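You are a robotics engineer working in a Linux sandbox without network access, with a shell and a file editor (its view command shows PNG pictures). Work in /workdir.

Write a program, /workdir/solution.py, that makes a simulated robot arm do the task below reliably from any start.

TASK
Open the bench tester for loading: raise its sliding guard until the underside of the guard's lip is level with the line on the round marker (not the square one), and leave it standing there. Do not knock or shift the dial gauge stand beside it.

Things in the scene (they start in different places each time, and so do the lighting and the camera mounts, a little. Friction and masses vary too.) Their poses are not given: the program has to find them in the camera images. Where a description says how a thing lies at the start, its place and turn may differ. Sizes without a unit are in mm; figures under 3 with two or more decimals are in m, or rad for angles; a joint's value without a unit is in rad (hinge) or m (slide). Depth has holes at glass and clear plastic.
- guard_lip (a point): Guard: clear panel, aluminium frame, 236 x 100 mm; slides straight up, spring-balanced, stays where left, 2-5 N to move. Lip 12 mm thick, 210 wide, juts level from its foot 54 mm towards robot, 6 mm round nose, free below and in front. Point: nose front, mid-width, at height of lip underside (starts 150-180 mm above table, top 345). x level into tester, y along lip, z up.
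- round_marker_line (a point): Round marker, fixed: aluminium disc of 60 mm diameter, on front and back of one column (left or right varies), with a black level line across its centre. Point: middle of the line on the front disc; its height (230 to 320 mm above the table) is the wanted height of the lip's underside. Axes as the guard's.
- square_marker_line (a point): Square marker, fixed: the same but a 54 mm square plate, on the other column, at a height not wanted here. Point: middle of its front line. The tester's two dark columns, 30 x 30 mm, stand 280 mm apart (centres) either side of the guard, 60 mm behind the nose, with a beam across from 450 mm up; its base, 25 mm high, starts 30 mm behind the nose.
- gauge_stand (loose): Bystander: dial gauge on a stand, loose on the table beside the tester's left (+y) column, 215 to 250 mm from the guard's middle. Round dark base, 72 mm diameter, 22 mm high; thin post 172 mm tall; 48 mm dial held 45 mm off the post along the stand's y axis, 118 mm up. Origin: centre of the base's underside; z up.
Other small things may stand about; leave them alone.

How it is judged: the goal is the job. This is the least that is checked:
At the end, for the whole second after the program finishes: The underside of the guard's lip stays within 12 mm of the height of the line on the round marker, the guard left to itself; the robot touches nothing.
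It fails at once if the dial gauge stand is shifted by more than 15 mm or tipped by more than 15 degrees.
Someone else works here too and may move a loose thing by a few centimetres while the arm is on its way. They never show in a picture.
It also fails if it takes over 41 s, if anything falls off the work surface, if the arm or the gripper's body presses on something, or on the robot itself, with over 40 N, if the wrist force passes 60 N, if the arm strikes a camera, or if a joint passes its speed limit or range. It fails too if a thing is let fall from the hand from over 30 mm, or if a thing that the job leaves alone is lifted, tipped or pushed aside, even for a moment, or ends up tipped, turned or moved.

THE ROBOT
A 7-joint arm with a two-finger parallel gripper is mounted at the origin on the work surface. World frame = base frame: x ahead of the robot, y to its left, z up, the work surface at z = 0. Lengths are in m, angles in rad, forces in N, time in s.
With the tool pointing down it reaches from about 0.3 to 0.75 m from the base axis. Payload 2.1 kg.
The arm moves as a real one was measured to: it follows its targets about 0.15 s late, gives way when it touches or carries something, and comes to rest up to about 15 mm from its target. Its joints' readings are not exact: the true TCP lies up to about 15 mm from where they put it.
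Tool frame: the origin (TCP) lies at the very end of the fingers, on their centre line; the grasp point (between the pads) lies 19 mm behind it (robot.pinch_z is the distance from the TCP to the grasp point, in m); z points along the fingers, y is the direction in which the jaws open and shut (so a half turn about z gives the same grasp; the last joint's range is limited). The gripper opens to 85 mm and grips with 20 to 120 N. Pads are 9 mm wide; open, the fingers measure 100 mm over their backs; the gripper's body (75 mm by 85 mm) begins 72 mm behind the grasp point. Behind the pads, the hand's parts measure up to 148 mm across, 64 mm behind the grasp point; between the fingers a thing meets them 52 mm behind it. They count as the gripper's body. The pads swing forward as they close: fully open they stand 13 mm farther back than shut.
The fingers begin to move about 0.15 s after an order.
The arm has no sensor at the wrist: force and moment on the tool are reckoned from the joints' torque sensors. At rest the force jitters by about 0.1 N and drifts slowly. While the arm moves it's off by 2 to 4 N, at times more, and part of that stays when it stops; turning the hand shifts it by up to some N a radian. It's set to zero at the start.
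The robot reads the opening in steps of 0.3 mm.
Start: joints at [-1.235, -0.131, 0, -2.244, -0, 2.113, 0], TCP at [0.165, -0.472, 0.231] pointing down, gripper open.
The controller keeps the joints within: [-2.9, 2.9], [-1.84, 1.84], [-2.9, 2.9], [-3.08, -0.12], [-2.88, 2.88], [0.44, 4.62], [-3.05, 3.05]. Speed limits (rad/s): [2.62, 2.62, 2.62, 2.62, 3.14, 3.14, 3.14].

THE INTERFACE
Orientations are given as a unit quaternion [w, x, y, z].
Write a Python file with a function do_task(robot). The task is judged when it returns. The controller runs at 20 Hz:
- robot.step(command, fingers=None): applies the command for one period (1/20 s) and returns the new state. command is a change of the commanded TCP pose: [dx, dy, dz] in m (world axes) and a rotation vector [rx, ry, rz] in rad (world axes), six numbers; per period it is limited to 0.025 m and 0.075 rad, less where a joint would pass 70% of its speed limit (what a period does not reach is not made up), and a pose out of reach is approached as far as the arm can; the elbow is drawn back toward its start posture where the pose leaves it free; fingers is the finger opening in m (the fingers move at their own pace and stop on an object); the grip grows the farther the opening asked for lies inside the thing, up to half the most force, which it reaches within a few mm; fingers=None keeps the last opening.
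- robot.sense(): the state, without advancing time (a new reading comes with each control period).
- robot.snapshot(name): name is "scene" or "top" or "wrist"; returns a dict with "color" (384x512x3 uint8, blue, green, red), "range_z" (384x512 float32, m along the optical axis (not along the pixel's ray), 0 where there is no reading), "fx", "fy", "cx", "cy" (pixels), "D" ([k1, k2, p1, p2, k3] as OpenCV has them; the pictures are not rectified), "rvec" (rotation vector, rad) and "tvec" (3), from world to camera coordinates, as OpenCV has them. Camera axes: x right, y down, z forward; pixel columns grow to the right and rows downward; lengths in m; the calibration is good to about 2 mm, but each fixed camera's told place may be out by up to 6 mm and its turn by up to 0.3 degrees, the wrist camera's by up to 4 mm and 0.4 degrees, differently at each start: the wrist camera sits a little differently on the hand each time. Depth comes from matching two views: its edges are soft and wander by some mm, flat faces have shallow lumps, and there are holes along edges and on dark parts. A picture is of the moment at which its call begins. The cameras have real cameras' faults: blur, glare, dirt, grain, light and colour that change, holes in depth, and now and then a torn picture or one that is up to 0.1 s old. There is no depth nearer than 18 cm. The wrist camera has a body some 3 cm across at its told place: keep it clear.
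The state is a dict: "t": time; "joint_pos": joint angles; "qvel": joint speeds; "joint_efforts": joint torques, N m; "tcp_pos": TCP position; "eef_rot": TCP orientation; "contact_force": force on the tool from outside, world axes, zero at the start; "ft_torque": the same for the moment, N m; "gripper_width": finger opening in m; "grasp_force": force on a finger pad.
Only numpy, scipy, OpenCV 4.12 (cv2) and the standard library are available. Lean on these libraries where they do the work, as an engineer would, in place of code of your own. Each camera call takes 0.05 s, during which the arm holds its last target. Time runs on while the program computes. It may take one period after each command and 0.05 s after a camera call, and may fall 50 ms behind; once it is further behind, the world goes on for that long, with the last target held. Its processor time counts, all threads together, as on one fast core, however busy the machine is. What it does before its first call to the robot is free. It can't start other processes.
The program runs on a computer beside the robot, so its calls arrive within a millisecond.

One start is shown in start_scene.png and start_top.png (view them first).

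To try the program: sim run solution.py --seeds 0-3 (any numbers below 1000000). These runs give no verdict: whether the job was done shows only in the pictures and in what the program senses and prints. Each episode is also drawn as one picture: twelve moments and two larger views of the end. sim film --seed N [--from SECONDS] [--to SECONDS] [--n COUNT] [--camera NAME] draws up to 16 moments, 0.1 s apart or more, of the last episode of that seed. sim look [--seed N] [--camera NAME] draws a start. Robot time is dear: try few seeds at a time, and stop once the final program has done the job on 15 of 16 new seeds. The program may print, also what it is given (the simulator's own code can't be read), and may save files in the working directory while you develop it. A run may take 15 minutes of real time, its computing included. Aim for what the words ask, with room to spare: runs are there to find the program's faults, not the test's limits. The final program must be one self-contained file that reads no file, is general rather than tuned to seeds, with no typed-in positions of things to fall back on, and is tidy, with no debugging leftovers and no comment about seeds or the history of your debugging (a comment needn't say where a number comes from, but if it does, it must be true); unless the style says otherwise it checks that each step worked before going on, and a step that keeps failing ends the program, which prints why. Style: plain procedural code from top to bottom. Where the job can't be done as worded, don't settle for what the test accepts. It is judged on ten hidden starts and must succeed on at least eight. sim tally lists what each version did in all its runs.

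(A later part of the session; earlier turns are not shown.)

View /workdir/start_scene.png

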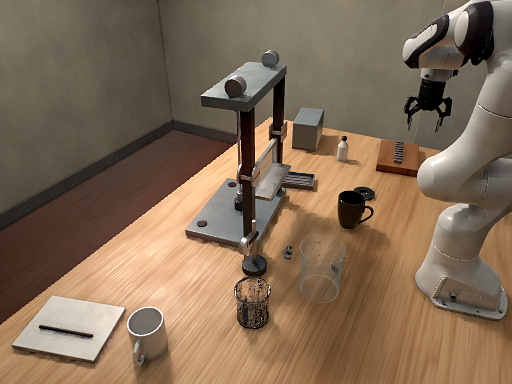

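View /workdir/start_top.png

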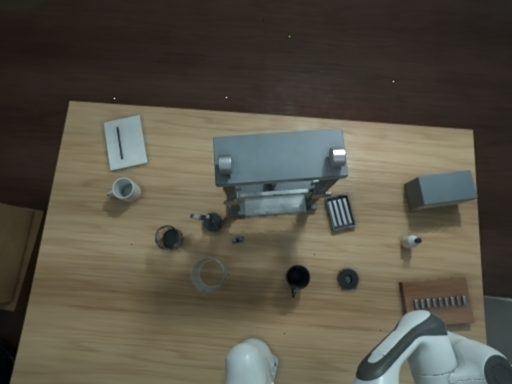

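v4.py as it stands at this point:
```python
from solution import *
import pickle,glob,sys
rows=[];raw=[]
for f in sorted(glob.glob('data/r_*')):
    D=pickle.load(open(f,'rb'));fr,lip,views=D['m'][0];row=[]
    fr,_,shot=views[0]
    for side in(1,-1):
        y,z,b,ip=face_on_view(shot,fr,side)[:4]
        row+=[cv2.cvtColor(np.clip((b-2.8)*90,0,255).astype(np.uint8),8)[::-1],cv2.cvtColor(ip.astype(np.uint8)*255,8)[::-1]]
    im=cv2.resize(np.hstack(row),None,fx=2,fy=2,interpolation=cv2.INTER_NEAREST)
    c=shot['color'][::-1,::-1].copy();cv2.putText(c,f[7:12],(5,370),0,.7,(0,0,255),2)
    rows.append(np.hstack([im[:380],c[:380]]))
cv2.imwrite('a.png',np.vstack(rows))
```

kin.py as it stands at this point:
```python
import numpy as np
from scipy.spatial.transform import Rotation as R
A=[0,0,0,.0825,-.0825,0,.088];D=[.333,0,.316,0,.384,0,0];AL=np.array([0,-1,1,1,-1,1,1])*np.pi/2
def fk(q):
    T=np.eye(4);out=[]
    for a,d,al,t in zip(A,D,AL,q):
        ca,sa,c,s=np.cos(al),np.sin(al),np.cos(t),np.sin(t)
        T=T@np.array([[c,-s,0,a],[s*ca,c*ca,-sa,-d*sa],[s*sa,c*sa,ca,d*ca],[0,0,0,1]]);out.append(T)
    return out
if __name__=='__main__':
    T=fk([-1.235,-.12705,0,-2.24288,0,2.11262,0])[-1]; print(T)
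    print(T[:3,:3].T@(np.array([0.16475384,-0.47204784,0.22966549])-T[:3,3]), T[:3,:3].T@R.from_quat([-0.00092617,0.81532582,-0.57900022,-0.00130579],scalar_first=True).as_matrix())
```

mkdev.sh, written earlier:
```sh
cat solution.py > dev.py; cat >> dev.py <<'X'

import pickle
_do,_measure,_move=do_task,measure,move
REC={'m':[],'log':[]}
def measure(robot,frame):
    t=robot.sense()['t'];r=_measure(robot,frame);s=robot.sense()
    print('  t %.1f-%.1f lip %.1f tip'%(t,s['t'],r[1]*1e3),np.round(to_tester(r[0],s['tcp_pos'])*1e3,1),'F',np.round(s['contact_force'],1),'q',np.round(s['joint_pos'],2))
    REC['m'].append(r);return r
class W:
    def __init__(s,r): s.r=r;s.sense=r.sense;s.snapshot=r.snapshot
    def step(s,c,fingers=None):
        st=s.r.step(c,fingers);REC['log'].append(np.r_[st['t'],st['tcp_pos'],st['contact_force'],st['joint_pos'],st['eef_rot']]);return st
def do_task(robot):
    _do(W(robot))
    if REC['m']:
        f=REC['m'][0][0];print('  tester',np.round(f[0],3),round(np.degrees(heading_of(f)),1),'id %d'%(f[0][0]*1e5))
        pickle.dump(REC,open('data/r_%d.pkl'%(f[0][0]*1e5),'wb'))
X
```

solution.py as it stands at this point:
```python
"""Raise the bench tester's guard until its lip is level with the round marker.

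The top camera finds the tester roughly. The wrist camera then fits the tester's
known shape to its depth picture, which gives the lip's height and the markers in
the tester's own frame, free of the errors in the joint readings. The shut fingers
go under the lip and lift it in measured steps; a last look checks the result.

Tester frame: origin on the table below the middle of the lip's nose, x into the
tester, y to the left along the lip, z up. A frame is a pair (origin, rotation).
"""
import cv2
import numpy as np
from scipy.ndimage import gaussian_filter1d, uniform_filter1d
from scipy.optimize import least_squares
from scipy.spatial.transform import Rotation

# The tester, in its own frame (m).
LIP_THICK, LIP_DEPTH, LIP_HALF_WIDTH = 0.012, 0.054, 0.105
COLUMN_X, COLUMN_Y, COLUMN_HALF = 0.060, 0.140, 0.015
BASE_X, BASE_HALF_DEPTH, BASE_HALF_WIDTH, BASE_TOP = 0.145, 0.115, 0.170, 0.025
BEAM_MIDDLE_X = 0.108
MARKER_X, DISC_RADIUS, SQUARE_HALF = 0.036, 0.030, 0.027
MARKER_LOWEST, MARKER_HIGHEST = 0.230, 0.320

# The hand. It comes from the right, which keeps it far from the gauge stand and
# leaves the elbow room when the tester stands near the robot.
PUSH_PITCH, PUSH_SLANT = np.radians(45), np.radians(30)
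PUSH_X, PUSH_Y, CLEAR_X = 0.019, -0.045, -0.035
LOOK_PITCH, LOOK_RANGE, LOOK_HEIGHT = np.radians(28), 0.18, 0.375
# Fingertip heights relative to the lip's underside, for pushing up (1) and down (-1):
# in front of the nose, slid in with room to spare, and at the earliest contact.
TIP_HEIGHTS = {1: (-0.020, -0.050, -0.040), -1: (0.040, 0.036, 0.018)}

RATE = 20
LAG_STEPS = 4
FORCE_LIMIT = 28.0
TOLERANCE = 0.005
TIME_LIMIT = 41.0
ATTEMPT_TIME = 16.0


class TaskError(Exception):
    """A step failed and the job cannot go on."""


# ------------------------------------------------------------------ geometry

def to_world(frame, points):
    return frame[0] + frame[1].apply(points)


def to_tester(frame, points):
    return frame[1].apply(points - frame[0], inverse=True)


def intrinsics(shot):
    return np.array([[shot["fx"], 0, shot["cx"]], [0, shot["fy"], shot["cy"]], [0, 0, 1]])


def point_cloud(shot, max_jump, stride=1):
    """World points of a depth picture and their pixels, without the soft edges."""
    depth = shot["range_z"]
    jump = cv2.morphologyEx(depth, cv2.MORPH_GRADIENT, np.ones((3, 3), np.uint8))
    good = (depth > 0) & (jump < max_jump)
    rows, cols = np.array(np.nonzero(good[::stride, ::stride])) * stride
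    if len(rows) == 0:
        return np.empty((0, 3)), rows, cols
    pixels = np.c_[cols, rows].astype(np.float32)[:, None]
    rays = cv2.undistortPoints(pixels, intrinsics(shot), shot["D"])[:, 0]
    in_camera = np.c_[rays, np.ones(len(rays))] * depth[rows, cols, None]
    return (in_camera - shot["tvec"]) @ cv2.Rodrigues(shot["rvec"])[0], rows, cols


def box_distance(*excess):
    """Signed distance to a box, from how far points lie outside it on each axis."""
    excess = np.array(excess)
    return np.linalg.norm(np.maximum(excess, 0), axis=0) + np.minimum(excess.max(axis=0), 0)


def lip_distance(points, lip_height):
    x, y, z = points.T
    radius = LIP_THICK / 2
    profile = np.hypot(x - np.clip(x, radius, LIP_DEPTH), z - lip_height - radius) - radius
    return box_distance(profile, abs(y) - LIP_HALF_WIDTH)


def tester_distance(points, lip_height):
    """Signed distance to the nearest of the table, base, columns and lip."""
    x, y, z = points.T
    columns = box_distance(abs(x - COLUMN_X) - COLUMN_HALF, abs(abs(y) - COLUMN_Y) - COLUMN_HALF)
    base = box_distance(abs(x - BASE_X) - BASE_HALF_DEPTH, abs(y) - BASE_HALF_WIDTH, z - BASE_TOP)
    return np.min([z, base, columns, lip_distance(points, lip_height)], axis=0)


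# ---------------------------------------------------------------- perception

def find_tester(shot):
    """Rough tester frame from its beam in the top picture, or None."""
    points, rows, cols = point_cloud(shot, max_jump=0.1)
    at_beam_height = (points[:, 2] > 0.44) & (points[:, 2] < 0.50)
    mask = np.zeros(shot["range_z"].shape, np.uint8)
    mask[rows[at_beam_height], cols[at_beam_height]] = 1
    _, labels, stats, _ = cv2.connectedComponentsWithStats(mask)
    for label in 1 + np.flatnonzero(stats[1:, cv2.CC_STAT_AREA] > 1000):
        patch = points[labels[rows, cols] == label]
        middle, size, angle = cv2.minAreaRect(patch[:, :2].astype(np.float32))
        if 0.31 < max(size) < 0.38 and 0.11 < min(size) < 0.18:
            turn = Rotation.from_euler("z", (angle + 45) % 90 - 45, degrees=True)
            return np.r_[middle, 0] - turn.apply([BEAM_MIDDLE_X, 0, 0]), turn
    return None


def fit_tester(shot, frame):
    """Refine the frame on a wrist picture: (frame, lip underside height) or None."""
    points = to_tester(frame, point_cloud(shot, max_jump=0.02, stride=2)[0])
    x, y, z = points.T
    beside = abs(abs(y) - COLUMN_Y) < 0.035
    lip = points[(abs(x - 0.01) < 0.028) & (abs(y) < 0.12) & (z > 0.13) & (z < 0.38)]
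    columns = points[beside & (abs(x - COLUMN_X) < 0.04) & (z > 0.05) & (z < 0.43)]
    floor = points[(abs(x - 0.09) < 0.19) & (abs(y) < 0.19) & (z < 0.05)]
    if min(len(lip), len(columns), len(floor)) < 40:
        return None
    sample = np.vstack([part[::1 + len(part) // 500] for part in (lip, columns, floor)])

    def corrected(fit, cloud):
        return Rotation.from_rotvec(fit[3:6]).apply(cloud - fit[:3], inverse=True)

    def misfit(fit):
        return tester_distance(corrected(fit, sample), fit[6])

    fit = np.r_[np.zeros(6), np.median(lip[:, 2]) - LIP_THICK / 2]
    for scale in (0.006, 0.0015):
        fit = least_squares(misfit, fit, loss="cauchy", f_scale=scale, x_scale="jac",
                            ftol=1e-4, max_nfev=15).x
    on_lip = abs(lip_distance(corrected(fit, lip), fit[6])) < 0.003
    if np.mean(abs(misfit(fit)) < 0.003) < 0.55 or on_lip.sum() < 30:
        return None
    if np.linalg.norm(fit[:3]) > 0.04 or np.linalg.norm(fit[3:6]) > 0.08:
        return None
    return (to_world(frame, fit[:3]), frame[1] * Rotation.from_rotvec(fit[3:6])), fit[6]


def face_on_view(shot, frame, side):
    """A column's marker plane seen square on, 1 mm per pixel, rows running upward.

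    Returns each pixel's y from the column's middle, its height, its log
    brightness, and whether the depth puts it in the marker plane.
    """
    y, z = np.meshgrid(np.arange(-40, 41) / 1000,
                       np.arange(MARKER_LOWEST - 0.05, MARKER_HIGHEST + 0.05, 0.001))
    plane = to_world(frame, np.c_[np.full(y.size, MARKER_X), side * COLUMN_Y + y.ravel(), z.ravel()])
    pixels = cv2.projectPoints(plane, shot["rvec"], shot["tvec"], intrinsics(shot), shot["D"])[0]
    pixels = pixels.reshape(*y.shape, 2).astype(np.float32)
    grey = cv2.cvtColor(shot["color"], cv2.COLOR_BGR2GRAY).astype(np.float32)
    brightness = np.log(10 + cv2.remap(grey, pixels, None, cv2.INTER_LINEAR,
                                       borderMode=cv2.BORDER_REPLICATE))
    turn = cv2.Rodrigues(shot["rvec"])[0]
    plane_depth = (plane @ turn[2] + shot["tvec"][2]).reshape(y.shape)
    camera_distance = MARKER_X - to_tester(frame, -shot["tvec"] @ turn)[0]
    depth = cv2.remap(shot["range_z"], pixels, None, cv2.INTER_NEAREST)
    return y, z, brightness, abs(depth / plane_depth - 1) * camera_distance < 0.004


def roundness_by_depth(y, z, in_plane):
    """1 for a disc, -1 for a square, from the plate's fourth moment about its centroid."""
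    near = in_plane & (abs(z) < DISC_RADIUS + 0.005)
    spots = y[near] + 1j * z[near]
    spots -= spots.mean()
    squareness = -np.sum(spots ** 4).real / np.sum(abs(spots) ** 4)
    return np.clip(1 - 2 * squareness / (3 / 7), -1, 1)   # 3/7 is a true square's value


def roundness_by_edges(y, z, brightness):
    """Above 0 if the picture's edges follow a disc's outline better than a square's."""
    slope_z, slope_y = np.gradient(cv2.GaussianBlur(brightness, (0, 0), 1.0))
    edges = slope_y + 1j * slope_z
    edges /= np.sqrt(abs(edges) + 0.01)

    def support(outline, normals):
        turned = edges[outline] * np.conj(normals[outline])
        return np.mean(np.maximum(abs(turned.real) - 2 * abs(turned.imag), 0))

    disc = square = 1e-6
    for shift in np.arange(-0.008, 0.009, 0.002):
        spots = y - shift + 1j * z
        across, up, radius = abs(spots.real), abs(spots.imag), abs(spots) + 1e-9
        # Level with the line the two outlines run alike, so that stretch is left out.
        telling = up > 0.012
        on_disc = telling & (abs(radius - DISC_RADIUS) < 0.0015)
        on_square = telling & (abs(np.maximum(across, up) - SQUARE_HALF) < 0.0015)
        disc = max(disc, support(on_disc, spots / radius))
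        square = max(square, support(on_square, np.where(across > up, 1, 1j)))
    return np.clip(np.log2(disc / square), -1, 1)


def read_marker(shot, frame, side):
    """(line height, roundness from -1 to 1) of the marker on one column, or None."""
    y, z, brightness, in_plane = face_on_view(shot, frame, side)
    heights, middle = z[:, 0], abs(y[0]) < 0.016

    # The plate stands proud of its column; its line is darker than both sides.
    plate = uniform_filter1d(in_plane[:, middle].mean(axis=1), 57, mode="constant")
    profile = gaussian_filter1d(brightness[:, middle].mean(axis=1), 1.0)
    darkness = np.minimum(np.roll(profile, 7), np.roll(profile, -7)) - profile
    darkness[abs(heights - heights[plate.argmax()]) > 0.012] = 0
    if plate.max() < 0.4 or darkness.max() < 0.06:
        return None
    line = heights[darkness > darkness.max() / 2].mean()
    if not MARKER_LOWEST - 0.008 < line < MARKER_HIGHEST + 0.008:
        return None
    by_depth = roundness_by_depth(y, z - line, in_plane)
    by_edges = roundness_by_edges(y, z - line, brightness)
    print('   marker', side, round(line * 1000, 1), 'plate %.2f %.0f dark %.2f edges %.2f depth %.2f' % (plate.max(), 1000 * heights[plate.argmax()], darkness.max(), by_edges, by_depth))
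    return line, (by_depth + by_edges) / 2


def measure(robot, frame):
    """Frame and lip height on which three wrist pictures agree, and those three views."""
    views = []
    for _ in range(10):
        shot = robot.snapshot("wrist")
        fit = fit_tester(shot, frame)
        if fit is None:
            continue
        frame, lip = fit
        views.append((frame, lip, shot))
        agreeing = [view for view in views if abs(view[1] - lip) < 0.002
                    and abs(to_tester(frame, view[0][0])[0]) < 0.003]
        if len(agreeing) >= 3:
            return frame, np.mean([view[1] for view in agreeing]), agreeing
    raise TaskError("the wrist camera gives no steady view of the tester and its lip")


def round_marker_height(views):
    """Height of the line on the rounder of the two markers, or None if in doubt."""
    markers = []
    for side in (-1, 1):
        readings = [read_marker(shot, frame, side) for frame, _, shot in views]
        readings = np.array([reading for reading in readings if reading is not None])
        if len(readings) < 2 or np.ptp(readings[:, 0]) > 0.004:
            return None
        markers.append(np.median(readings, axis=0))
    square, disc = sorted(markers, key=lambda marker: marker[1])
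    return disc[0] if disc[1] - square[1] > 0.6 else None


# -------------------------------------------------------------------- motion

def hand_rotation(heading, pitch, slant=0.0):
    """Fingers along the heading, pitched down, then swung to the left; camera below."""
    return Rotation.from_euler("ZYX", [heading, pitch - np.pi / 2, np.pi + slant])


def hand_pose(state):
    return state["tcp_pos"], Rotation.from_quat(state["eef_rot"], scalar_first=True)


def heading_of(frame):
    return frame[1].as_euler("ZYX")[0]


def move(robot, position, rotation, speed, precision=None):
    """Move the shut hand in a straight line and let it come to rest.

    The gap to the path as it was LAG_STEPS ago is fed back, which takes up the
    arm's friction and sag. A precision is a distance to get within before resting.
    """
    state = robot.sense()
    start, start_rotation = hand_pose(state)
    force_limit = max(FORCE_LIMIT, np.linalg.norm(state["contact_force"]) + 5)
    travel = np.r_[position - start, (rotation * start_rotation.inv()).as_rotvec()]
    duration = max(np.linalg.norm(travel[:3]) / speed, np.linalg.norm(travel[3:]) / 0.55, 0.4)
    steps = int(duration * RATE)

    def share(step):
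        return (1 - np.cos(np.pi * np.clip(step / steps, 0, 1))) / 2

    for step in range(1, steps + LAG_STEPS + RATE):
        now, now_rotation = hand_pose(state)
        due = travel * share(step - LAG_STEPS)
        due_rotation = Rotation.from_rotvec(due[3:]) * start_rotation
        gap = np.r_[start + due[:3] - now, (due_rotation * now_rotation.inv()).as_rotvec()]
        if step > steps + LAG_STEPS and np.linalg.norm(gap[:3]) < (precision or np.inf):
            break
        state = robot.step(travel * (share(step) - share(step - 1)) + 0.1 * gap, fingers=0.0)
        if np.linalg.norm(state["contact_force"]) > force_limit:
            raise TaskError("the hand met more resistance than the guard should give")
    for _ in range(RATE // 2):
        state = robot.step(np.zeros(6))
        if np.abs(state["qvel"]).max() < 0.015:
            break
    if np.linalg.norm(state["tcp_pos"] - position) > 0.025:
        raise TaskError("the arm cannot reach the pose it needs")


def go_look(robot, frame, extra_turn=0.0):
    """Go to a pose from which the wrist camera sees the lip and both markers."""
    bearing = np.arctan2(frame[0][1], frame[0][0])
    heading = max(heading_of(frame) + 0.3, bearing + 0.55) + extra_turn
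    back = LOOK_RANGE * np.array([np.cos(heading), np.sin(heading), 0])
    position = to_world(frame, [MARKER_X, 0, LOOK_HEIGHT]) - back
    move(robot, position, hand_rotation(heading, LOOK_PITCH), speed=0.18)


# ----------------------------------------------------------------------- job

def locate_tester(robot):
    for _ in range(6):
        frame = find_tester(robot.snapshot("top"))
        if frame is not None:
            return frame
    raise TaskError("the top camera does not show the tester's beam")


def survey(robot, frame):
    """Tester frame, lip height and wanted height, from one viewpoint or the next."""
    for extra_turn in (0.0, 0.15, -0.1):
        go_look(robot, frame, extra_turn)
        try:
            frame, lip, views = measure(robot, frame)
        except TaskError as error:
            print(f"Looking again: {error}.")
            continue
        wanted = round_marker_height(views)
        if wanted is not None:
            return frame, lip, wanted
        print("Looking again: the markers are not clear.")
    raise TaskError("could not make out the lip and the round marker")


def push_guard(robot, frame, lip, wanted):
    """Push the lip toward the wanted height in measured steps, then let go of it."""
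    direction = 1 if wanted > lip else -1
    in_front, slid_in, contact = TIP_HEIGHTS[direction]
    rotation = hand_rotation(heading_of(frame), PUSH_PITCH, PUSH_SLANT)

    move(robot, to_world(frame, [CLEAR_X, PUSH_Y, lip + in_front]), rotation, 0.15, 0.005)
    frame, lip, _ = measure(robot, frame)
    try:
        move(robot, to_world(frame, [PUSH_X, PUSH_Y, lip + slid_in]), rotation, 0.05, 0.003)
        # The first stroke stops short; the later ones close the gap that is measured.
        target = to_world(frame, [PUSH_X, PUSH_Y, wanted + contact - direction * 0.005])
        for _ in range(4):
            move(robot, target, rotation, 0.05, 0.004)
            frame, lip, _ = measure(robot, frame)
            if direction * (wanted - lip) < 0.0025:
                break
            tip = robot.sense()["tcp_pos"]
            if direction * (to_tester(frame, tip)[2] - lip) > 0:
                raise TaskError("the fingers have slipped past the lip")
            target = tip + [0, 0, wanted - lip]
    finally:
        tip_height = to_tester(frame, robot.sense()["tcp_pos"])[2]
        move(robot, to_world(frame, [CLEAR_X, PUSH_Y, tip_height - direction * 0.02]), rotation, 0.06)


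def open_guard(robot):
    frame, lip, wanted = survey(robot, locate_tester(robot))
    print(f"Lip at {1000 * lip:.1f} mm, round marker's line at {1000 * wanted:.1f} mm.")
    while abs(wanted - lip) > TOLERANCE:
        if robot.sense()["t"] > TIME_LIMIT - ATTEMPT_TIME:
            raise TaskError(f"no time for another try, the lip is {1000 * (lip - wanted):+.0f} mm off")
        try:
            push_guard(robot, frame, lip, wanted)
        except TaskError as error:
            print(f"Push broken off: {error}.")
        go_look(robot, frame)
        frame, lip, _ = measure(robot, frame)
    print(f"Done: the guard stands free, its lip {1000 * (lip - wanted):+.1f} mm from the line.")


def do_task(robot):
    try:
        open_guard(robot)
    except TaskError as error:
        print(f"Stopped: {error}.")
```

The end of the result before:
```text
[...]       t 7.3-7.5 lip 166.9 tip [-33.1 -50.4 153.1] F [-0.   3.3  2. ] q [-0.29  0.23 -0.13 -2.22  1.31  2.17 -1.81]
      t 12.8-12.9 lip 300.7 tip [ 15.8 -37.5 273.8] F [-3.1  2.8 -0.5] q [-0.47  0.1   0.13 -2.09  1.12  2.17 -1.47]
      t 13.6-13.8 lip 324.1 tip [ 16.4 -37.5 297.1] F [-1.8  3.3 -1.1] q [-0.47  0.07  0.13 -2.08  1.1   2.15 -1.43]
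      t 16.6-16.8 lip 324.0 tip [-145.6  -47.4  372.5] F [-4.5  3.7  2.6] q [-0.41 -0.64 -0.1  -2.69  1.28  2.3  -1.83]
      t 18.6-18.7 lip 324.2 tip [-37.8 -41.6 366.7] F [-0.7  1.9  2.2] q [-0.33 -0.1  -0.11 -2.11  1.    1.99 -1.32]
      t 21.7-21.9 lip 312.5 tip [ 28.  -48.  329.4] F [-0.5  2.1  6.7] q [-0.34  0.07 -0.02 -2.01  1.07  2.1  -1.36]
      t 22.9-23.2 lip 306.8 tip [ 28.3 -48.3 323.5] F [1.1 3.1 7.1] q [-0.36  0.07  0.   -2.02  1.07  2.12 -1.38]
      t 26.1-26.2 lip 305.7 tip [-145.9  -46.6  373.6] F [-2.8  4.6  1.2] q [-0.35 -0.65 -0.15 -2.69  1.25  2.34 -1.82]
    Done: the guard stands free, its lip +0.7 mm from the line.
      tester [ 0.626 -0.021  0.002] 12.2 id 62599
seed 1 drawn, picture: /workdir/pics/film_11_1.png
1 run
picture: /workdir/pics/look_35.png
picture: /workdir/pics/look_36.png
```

```bash
cd /workdir; cat > t4.py <<'E'
from solution import *
import pickle,glob
np.set_printoptions(precision=1,suppress=True,linewidth=200)
D=pickle.load(open('data/r_62599.pkl','rb'));L=np.array(D['log'])
for m in D['m']: print(m[0][0]*1e3,m[0][1].as_euler('xyz',degrees=True),to_world(m[0],[0,0,m[1]])*1e3)
fr=D['m'][4][0]
for r in L[::3]:
    if 7<r[0]<14.8 or 18.6<r[0]<24: print('%.2f'%r[0],to_tester(D['m'][1 if r[0]<15 else 5][0],r[1:4])*1e3,r[4:7])
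ims=[]
for i in range(1,37):
    im=cv2.imread('pics/look_%d.png'%i);im=cv2.resize(im,(512,384))[90:370,130:400].copy();cv2.putText(im,str(99+i),(5,25),0,.8,(0,0,255),2);ims.append(im)
cv2.imwrite('a.png',np.vstack([np.hstack(ims[i:i+6]) for i in range(0,36,6)]))
E
python3 t4.py
```

View /workdir/a.png

```text
[626.  -20.5   2.1] [-1.9 -0.3 12.2] [623.8 -15.2 168.7]
[622.4 -13.2  -1.7] [-2.1 -0.3 12.9] [620.2  -7.5 165.1]
[627.  -17.5  -0.3] [-2.1 -0.6 12.6] [621.3  -7.2 300.2]
[627.2 -18.2  -0.1] [-2.1 -0.7 12.3] [621.   -7.4 323.8]
[623.4 -20.2   1.5] [-2.  -0.1 12.3] [620.5  -9.2 325.3]
[628.5 -20.   -0.1] [-2.  -0.7 12.4] [622.5  -9.9 323.9]
[623.3 -17.7  -0.5] [-2.  -0.7 10.5] [617.7  -7.6 311.7]
[623.  -17.4  -0.6] [-2.1 -0.7 10.5] [617.1  -7.4 306. ]
[623.5 -20.    1.7] [-2.  -0.1 12.3] [620.7 -10.  307.3]
7.15 [-33.1 -50.1 153.1] [0.4 3.3 2. ]
7.30 [-33.2 -50.3 153. ] [0.1 3.2 1.9]
7.60 [-33.1 -50.4 153.2] [-0.2  3.3  2.1]
7.75 [-32.2 -49.7 153. ] [-0.3  2.5  2.7]
7.90 [-30.1 -47.4 152.1] [-1.   1.9  2.7]
8.05 [-27.  -44.  147.5] [-1.9  2.   3.6]
8.20 [-19.1 -42.7 139.7] [-2.   3.4  3.2]
8.35 [ -7.2 -43.2 130.5] [-2.8  2.   2.6]
8.50 [  4.8 -44.  122. ] [-2.3  2.9  2.8]
8.65 [ 14.  -44.8 116.3] [-2.7  3.   2.3]
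8.80 [ 19.  -45.6 114.3] [-2.7  3.6  2. ]
8.95 [ 20.4 -46.5 115.1] [-3.1  3.5  1.9]
9.10 [ 20.8 -46.9 115.8] [-2.8  3.2  1.5]
9.25 [ 21.4 -46.9 116.3] [-2.6  3.2  1.7]
9.40 [ 22.  -47.  116.8] [-2.9  3.4  1.4]
9.55 [ 22.5 -47.2 117.3] [-2.5  3.3  1.5]
9.70 [ 23.  -47.3 117.9] [-2.4  3.4  1.8]
9.85 [ 23.6 -47.2 118.7] [-3.1  3.1  1.5]
10.00 [ 25.5 -47.7 121.4] [-2.9  2.8  0.1]
10.15 [ 26.4 -48.6 127.2] [-3.   2.9 -1. ]
10.30 [ 25.6 -49.6 132.5] [-3.1  2.8 -3. ]
10.45 [ 25.5 -50.1 140.7] [-2.8  3.  -1.8]
10.60 [ 25.1 -50.8 152.1] [-2.5  3.4 -3.3]
10.75 [ 23.5 -51.2 164.2] [-3.9  1.6 -2.6]
10.90 [ 22.2 -52.4 176.4] [-1.1  2.3 -2.1]
11.05 [ 22.3 -52.7 188.5] [-1.9  1.4 -3.1]
11.20 [ 21.8 -52.3 200.7] [-4.  -0.8 -2.4]
11.35 [ 20.6 -50.5 212.7] [-2.4 -0.7 -3.3]
11.50 [ 20.1 -48.7 224.4] [-1.4 -1.4 -2.3]
11.65 [ 19.6 -46.7 235.5] [-1.7 -1.1 -3. ]
11.80 [ 19.  -44.7 245.5] [-2.4 -0.5 -3.6]
11.95 [ 18.3 -43.1 254. ] [-1.3 -0.6 -2.8]
12.10 [ 17.7 -42.1 261.1] [-1.3 -0.4 -2.4]
12.25 [ 17.7 -42.1 267. ] [-1.8  0.6 -2.2]
12.40 [ 17.7 -42.3 271.3] [-2.3  0.6 -1.8]
12.55 [ 17.7 -42.4 273.9] [-2.6  1.4 -0.8]
12.70 [ 17.6 -42.4 274.9] [-3.   2.5 -0.5]
13.00 [ 17.6 -42.5 275.1] [-3.   2.6 -0.7]
13.15 [ 17.7 -42.5 275.7] [-3.9  2.5 -1.3]
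13.30 [ 17.7 -42.8 281.8] [-4.   3.3 -2.3]
13.45 [ 17.8 -43.2 293.1] [-2.6  3.  -0.6]
13.60 [ 17.9 -43.5 298.5] [-2.3  3.  -1.1]
13.90 [ 17.8 -43.6 298.6] [-1.5  3.8 -1.3]
14.05 [ 17.  -44.4 298.6] [-0.2  4.2  1.4]
14.20 [ 11.6 -47.9 296. ] [1.1 4.5 2.7]
14.35 [ -1.4 -50.2 288.8] [-0.4  3.   2.4]
14.50 [-16.9 -50.9 282.3] [-0.9  3.6  1. ]
14.65 [-29.6 -50.7 279. ] [-0.3  3.8  1.8]
18.85 [-37.8 -41.6 366.7] [-0.6  1.8  2.2]
19.00 [-37.8 -41.6 366.7] [-0.7  1.7  2.1]
19.15 [-37.3 -40.1 366.6] [-1.8  1.1  2.3]
19.30 [-31.  -38.5 365. ] [-2.3  2.1  1.4]
19.45 [-16.8 -39.1 362.6] [-2.5  1.6  1.8]
19.60 [ -0.8 -41.3 359.8] [-2.5  2.8  2. ]
19.75 [ 11.7 -43.8 357.8] [-3.2  2.1  1.1]
19.90 [ 18.6 -45.4 357.6] [-2.3  1.9  0.7]
20.05 [ 20.5 -45.8 358.7] [-2.8  1.9  0.7]
20.20 [ 20.9 -45.7 359.3] [-2.8  2.2  0.5]
20.35 [ 21.7 -45.6 357.7] [-2.5  2.5  1.4]
20.50 [ 22.3 -45.8 347.1] [-1.   2.1  2.9]
20.65 [ 22.5 -45.5 335.7] [-1.6  0.8  7.6]
20.80 [ 22.4 -45.4 332.8] [-2.1  0.9  7.5]
20.95 [ 22.3 -45.4 332.2] [-2.1  1.4  7.1]
21.10 [ 22.2 -45.3 331.1] [-1.2  1.2  7. ]
21.25 [ 22.1 -45.3 329.8] [-0.3  1.6  6.4]
21.40 [ 22.1 -45.2 329.2] [-0.5  2.1  6.7]
21.55 [ 22.1 -45.2 329.2] [-0.5  2.2  6.7]
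21.70 [ 22.1 -45.2 329.2] [-0.5  2.1  6.7]
22.00 [ 22.1 -45.2 329.1] [-0.4  2.   6.9]
22.15 [ 22.  -45.1 327.9] [0.3 2.3 7.3]
22.30 [ 21.9 -45.  325. ] [1.1 2.3 7.2]
22.45 [ 21.8 -44.9 323.4] [1.1 2.6 6.8]
22.60 [ 21.8 -44.9 323.3] [1.  2.9 7.1]
22.75 [ 21.8 -44.9 323.2] [1.1 2.9 7. ]
22.90 [ 21.8 -44.9 323.3] [1.2 2.9 7.1]
23.30 [ 21.8 -44.9 323.2] [1.1 3.1 7.1]
23.45 [ 21.7 -45.1 323.1] [1.5 4.1 7.3]
23.60 [ 20.2 -45.8 322.3] [2.2 5.2 6.4]
23.75 [ 12.4 -48.2 322.6] [1.2 3.8 2.5]
23.90 [ -2.3 -50.  324.6] [0.4 3.  0.2]
```

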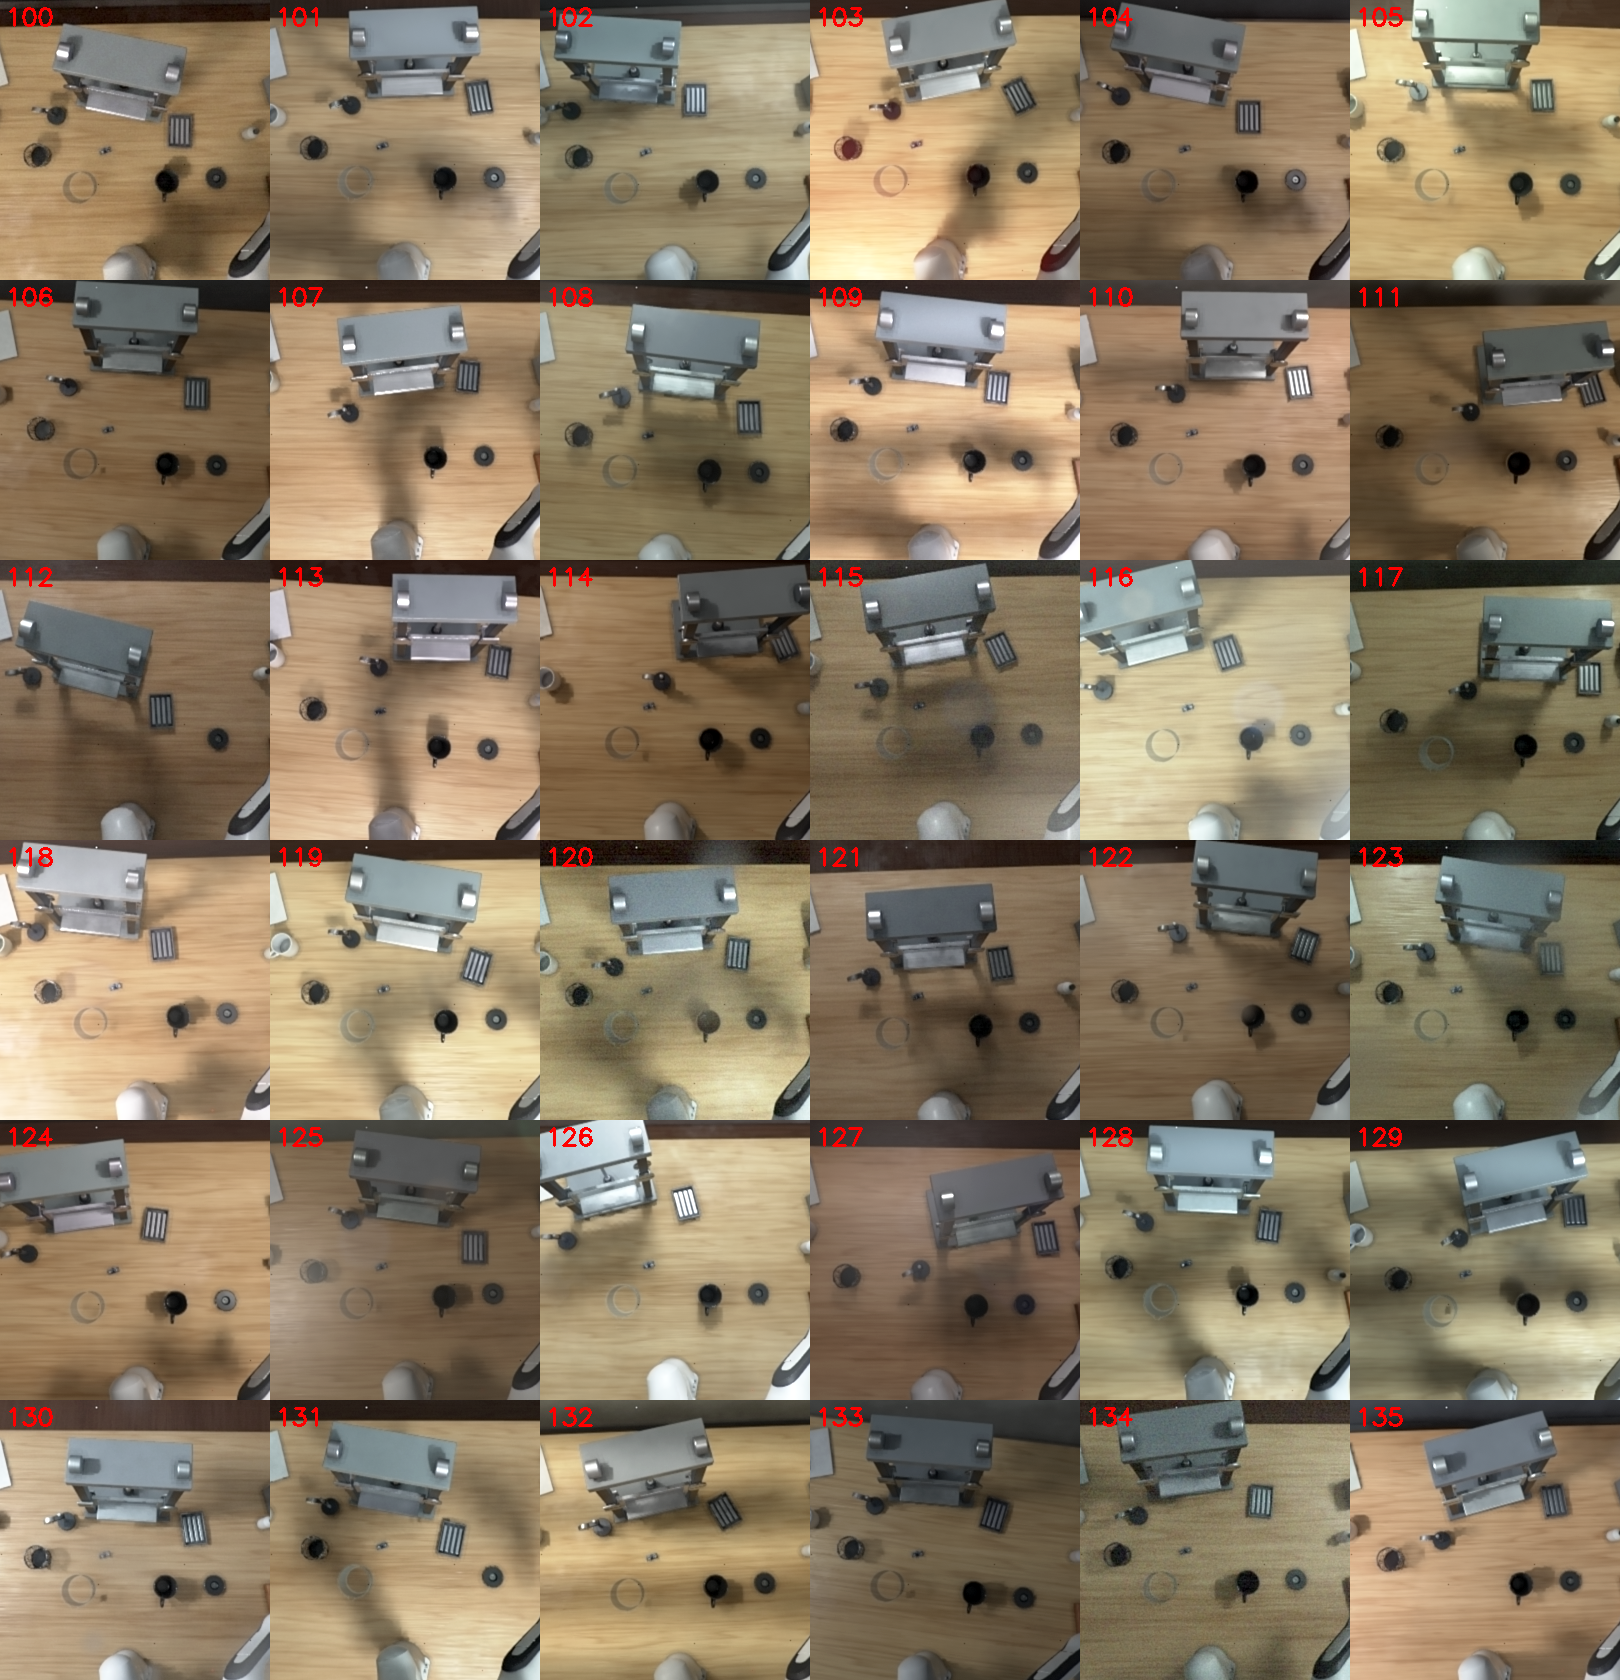

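```bash
cd /workdir; python3 - <<'E'
s=open('solution.py').read()
def rep(a,b):
    global s
    assert a in s,a
    s=s.replace(a,b)
rep("/ 0.55, 0.4)","/ 0.55, 1.0)")
rep("target = tip + [0, 0, wanted - lip]","target = tip + [0, 0, wanted - lip - direction * 0.001]")
open('solution.py','w').write(s)
E
sh mkdev.sh; sim run dev.py --seeds 112,114,126,127
```

```text
seed 112: ran (20.45 s, 0.05 s of it while the program computed)
  peaks (forces smoothed over 0.04 s; joint_speed as a share of its limit): {'wrist_N': 4.72, 'joint_speed': 0.71}
  printed:
      t 4.4-4.6 lip 163.6 tip [ -43.9 -146.6  371.5] F [1.1 0.6 1.9] q [-0.21 -0.91 -0.36 -2.82  0.9   2.05 -1.75]
       marker -1 302.5 plate 0.95 303 dark 0.23 edges 1.00 depth 1.00
       marker -1 301.5 plate 0.95 302 dark 0.22 edges 1.00 depth 1.00
       marker -1 301.5 plate 0.95 303 dark 0.23 edges 1.00 depth 0.93
       marker 1 293.5 plate 0.72 291 dark 0.36 edges -1.00 depth -0.44
       marker 1 292.5 plate 0.81 291 dark 0.36 edges -1.00 depth -0.89
       marker 1 293.5 plate 0.72 291 dark 0.36 edges -1.00 depth -0.12
    Lip at 163.6 mm, round marker's line at 301.5 mm.
      t 7.7-7.9 lip 163.4 tip [-25.7 -58.3 141.5] F [2.7 1.  1.2] q [-0.21 -0.45  0.5  -2.95  2.48  2.71 -2.01]
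      t 13.7-13.8 lip 273.5 tip [ 13.2 -39.4 252.8] F [ 1.7 -0.6 -3.3] q [ 0.04 -0.59  0.28 -2.84  1.81  2.91 -1.33]
      t 15.5-15.7 lip 301.5 tip [ 12.3 -39.1 281.9] F [ 2.7 -0.7 -0.5] q [ 0.07 -0.67  0.25 -2.86  1.57  2.92 -1.07]
      t 19.0-19.1 lip 301.7 tip [ -49.4 -155.9  368.6] F [1.4 0.5 1.5] q [-0.42 -0.89 -0.22 -2.82  0.98  1.93 -1.81]
    Done: the guard stands free, its lip +0.2 mm from the line.
      tester [0.472 0.129 0.001] -14.4 id 47205
seed 114: ran (17.1 s)
  peaks (forces smoothed over 0.04 s; joint_speed as a share of its limit): {'wrist_N': 4.9, 'joint_speed': 0.4}
  printed:
      t 3.7-3.9 lip 165.3 tip [-137.   -51.6  374.4] F [-3.1  2.1 -1.5] q [-0.45 -0.38 -0.45 -2.43  1.09  2.11 -1.9 ]
       marker -1 239.5 plate 0.95 240 dark 0.69 edges -1.00 depth -0.37
       marker -1 239.5 plate 0.95 240 dark 0.69 edges -1.00 depth -0.50
       marker -1 239.5 plate 0.96 239 dark 0.71 edges -1.00 depth -0.27
       marker 1 268.5 plate 0.94 270 dark 0.56 edges 1.00 depth 1.00
       marker 1 269.0 plate 0.95 269 dark 0.56 edges 1.00 depth 1.00
       marker 1 269.0 plate 0.94 269 dark 0.57 edges 1.00 depth 1.00
    Lip at 165.3 mm, round marker's line at 269.0 mm.
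      t 6.5-6.7 lip 165.5 tip [-34.3 -51.1 149.7] F [-2.9  0.  -0.7] q [-0.7   0.38 -0.06 -2.02  1.13  2.   -1.81]
      t 11.0-11.2 lip 250.6 tip [ 18.  -40.1 222.7] F [-4.6 -1.1 -3.2] q [-0.87  0.31  0.22 -1.94  1.02  2.08 -1.58]
      t 12.4-12.6 lip 267.2 tip [ 16.7 -38.6 240.3] F [-2.6  0.6 -2.2] q [-0.88  0.28  0.22 -1.94  1.01  2.07 -1.56]
      t 15.7-15.8 lip 266.4 tip [-141.4  -41.4  373.9] F [-4.   0.8 -1.1] q [-0.9  -0.38 -0.05 -2.47  1.23  1.99 -1.97]
    Done: the guard stands free, its lip -2.6 mm from the line.
      tester [ 0.591 -0.21  -0.002] 5.3 id 59106
seed 126: ran (21.55 s)
  peaks (forces smoothed over 0.04 s; joint_speed as a share of its limit): {'wrist_N': 4.75, 'joint_speed': 0.27}
  printed:
      t 4.5-4.7 lip 162.5 tip [-107.  -100.9  369.5] F [-1.5 -1.1  0.1] q [ 0.17 -0.46 -0.31 -2.53  1.21  2.35 -1.83]
       marker -1 302.0 plate 0.96 303 dark 0.69 edges 1.00 depth 1.00
       marker -1 301.5 plate 0.95 303 dark 0.69 edges 1.00 depth 1.00
       marker -1 301.5 plate 0.95 302 dark 0.67 edges 1.00 depth 1.00
       marker 1 239.5 plate 0.86 240 dark 0.55 edges -1.00 depth -0.57
       marker 1 240.5 plate 0.88 241 dark 0.57 edges -1.00 depth -0.67
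       marker 1 240.0 plate 0.89 241 dark 0.58 edges -1.00 depth -0.46
    Lip at 162.5 mm, round marker's line at 301.5 mm.
      t 7.8-7.9 lip 161.8 tip [-31.7 -53.1 144.1] F [-0.5 -0.3 -0.7] q [ 0.14  0.15 -0.09 -2.35  1.66  2.48 -1.82]
      t 14.0-14.2 lip 276.9 tip [ 15.2 -40.  253.4] F [-1.3 -2.8 -3.9] q [ 0.04  0.05  0.05 -2.21  1.35  2.5  -1.42]
      t 15.4-15.6 lip 298.0 tip [ 12.4 -38.7 276.8] F [-1.  -0.9 -3.5] q [ 0.04  0.01  0.05 -2.21  1.29  2.49 -1.35]
      t 16.8-16.9 lip 300.6 tip [ 12.5 -38.6 279.5] F [-1.9 -0.9 -3.2] q [ 0.05  0.    0.04 -2.21  1.29  2.49 -1.35]
      t 20.1-20.2 lip 300.7 tip [-120.8  -96.5  373.5] F [-1.3 -1.1  1.2] q [ 0.04 -0.51 -0.2  -2.57  1.24  2.32 -1.83]
    Done: the guard stands free, its lip -0.8 mm from the line.
      tester [0.623 0.187 0.002] 13.4 id 62346
seed 127: ran (18.9 s)
  peaks (forces smoothed over 0.04 s; joint_speed as a share of its limit): {'wrist_N': 4.23, 'joint_speed': 0.31}
  printed:
      t 3.9-4.0 lip 174.1 tip [-128.2  -49.1  375.5] F [-0.7 -3.9 -3.2] q [-0.55 -0.4  -0.48 -2.42  0.97  1.89 -1.97]
       marker -1 316.0 plate 0.95 317 dark 0.59 edges 1.00 depth 1.00
       marker -1 316.0 plate 0.96 316 dark 0.58 edges 1.00 depth 1.00
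       marker -1 315.5 plate 0.95 316 dark 0.55 edges 1.00 depth 1.00
       marker 1 233.5 plate 0.91 234 dark 0.65 edges -1.00 depth -0.58
       marker 1 233.5 plate 0.90 233 dark 0.66 edges -1.00 depth -0.62
       marker 1 233.5 plate 0.91 234 dark 0.65 edges -1.00 depth -0.46
    Lip at 174.1 mm, round marker's line at 316.0 mm.
      t 7.1-7.2 lip 173.6 tip [-36.2 -53.3 155.2] F [ 0.7 -1.5 -2.4] q [-0.76  0.26 -0.07 -2.15  1.03  1.95 -1.89]
      t 12.3-12.5 lip 294.2 tip [ 16.5 -38.5 268.9] F [-1.  -4.5 -6.5] q [-0.9   0.13  0.17 -2.05  0.97  1.91 -1.62]
      t 14.2-14.3 lip 315.8 tip [ 16.6 -38.7 290.4] F [-0.2 -3.8 -4.7] q [-0.88  0.1   0.14 -2.04  0.96  1.88 -1.59]
      t 17.4-17.6 lip 315.7 tip [-137.8  -41.6  374.6] F [-0.1 -1.8 -2.8] q [-0.92 -0.42 -0.18 -2.48  1.08  1.82 -2.02]
    Done: the guard stands free, its lip -0.3 mm from the line.
      tester [ 0.522 -0.193 -0.003] 10.8 id 52244
seed 112 drawn, picture: /workdir/pics/film_15_112.png
seed 114 drawn, picture: /workdir/pics/film_15_114.png
seed 126 drawn, picture: /workdir/pics/film_15_126.png
seed 127 drawn, picture: /workdir/pics/film_15_127.png
4 run
```

View /workdir/pics/film_15_112.png

```bash
cd /workdir; python3 v4.py; cat > t5.py <<'E'
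from solution import *
import pickle,glob
from kin import fk
np.set_printoptions(precision=2,suppress=True,linewidth=200)
for f in sorted(glob.glob('data/r_*')):
    D=pickle.load(open(f,'rb'));L=np.array(D['log']);fr=D['m'][0][0]
    Rm=Rotation.from_quat(L[:,14:18],scalar_first=True);cam=L[:,1:4]+Rm.apply([-.0705,-.02,-.1707])
    kn=L[:,1:4]+Rm.apply([-.02,.065,-.083]);T=[fk(q) for q in L[:,7:14]]
    w=np.array([t[4][:3,3] for t in T])
    print(f,'camz %.3f knz %.3f tipz %.3f'%(cam[:,2].min(),kn[:,2].min(),L[:,3].min()),'knuckle x in tester %.3f'%to_tester(fr,kn)[:,0].max(),'wrist-shoulder %.3f'%np.linalg.norm(w-[0,0,.333],axis=1).min(),'cam r %.3f'%np.hypot(*cam[:,:2].T).min(),'\n  ',L[:,7:14].min(0),L[:,7:14].max(0))
E
python3 t5.py; sim film --seed 112 --from 5 --to 10 --n 8 --camera scene
```

View /workdir/a.png

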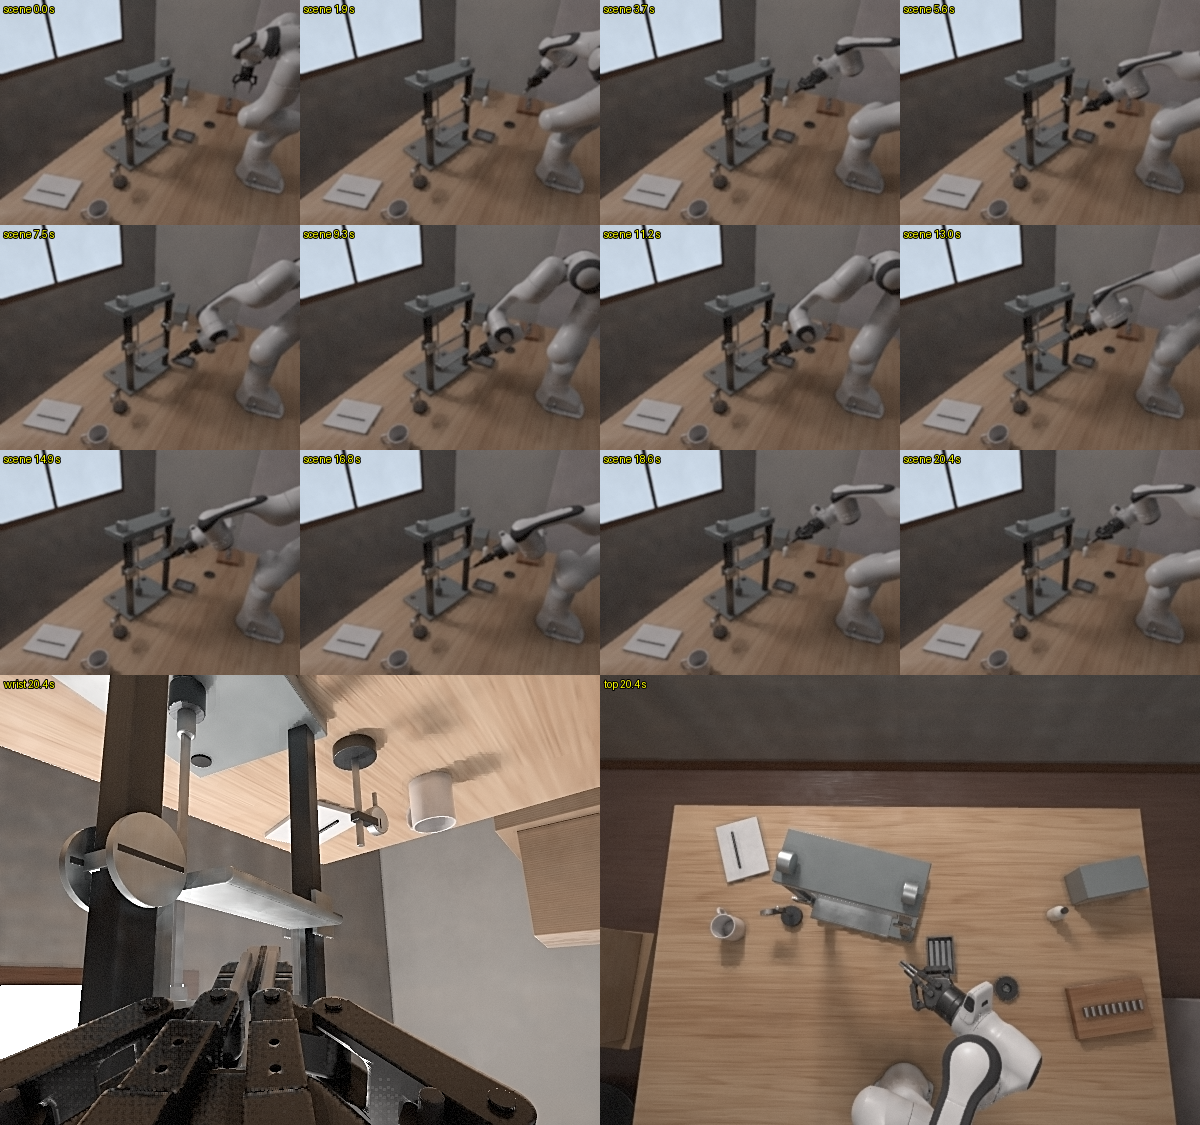

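```text
data/r_47205.pkl camz 0.173 knz 0.123 tipz 0.108 knuckle x in tester -0.019 wrist-shoulder 0.202 cam r 0.230 
   [-1.24 -1.14 -0.36 -3.07 -0.    1.93 -2.26] [ 0.15 -0.13  0.52 -2.24  2.56  2.94  0.  ]
data/r_52244.pkl camz 0.182 knz 0.134 tipz 0.120 knuckle x in tester -0.015 wrist-shoulder 0.366 cam r 0.351 
   [-1.24 -0.53 -0.48 -2.56 -0.    1.81 -2.02] [-0.54  0.39  0.17 -2.04  1.08  2.21  0.  ]
data/r_59106.pkl camz 0.175 knz 0.127 tipz 0.113 knuckle x in tester -0.016 wrist-shoulder 0.365 cam r 0.357 
   [-1.24 -0.51 -0.45 -2.56 -0.    1.98 -1.97] [-0.43  0.5   0.22 -1.91  1.23  2.3   0.  ]
data/r_62346.pkl camz 0.174 knz 0.125 tipz 0.111 knuckle x in tester -0.017 wrist-shoulder 0.289 cam r 0.272 
   [-1.24 -0.81 -0.31 -2.8  -0.    2.11 -1.87] [ 0.24  0.35  0.06 -2.16  1.68  2.54  0.  ]
data/r_62599.pkl camz 0.177 knz 0.128 tipz 0.114 knuckle x in tester -0.018 wrist-shoulder 0.302 cam r 0.297 
   [-1.24 -0.76 -0.47 -2.76 -0.    1.99 -1.86] [ 0.04  0.4   0.14 -1.97  1.34  2.43  0.  ]
picture: /workdir/pics/part_0_112.png
```

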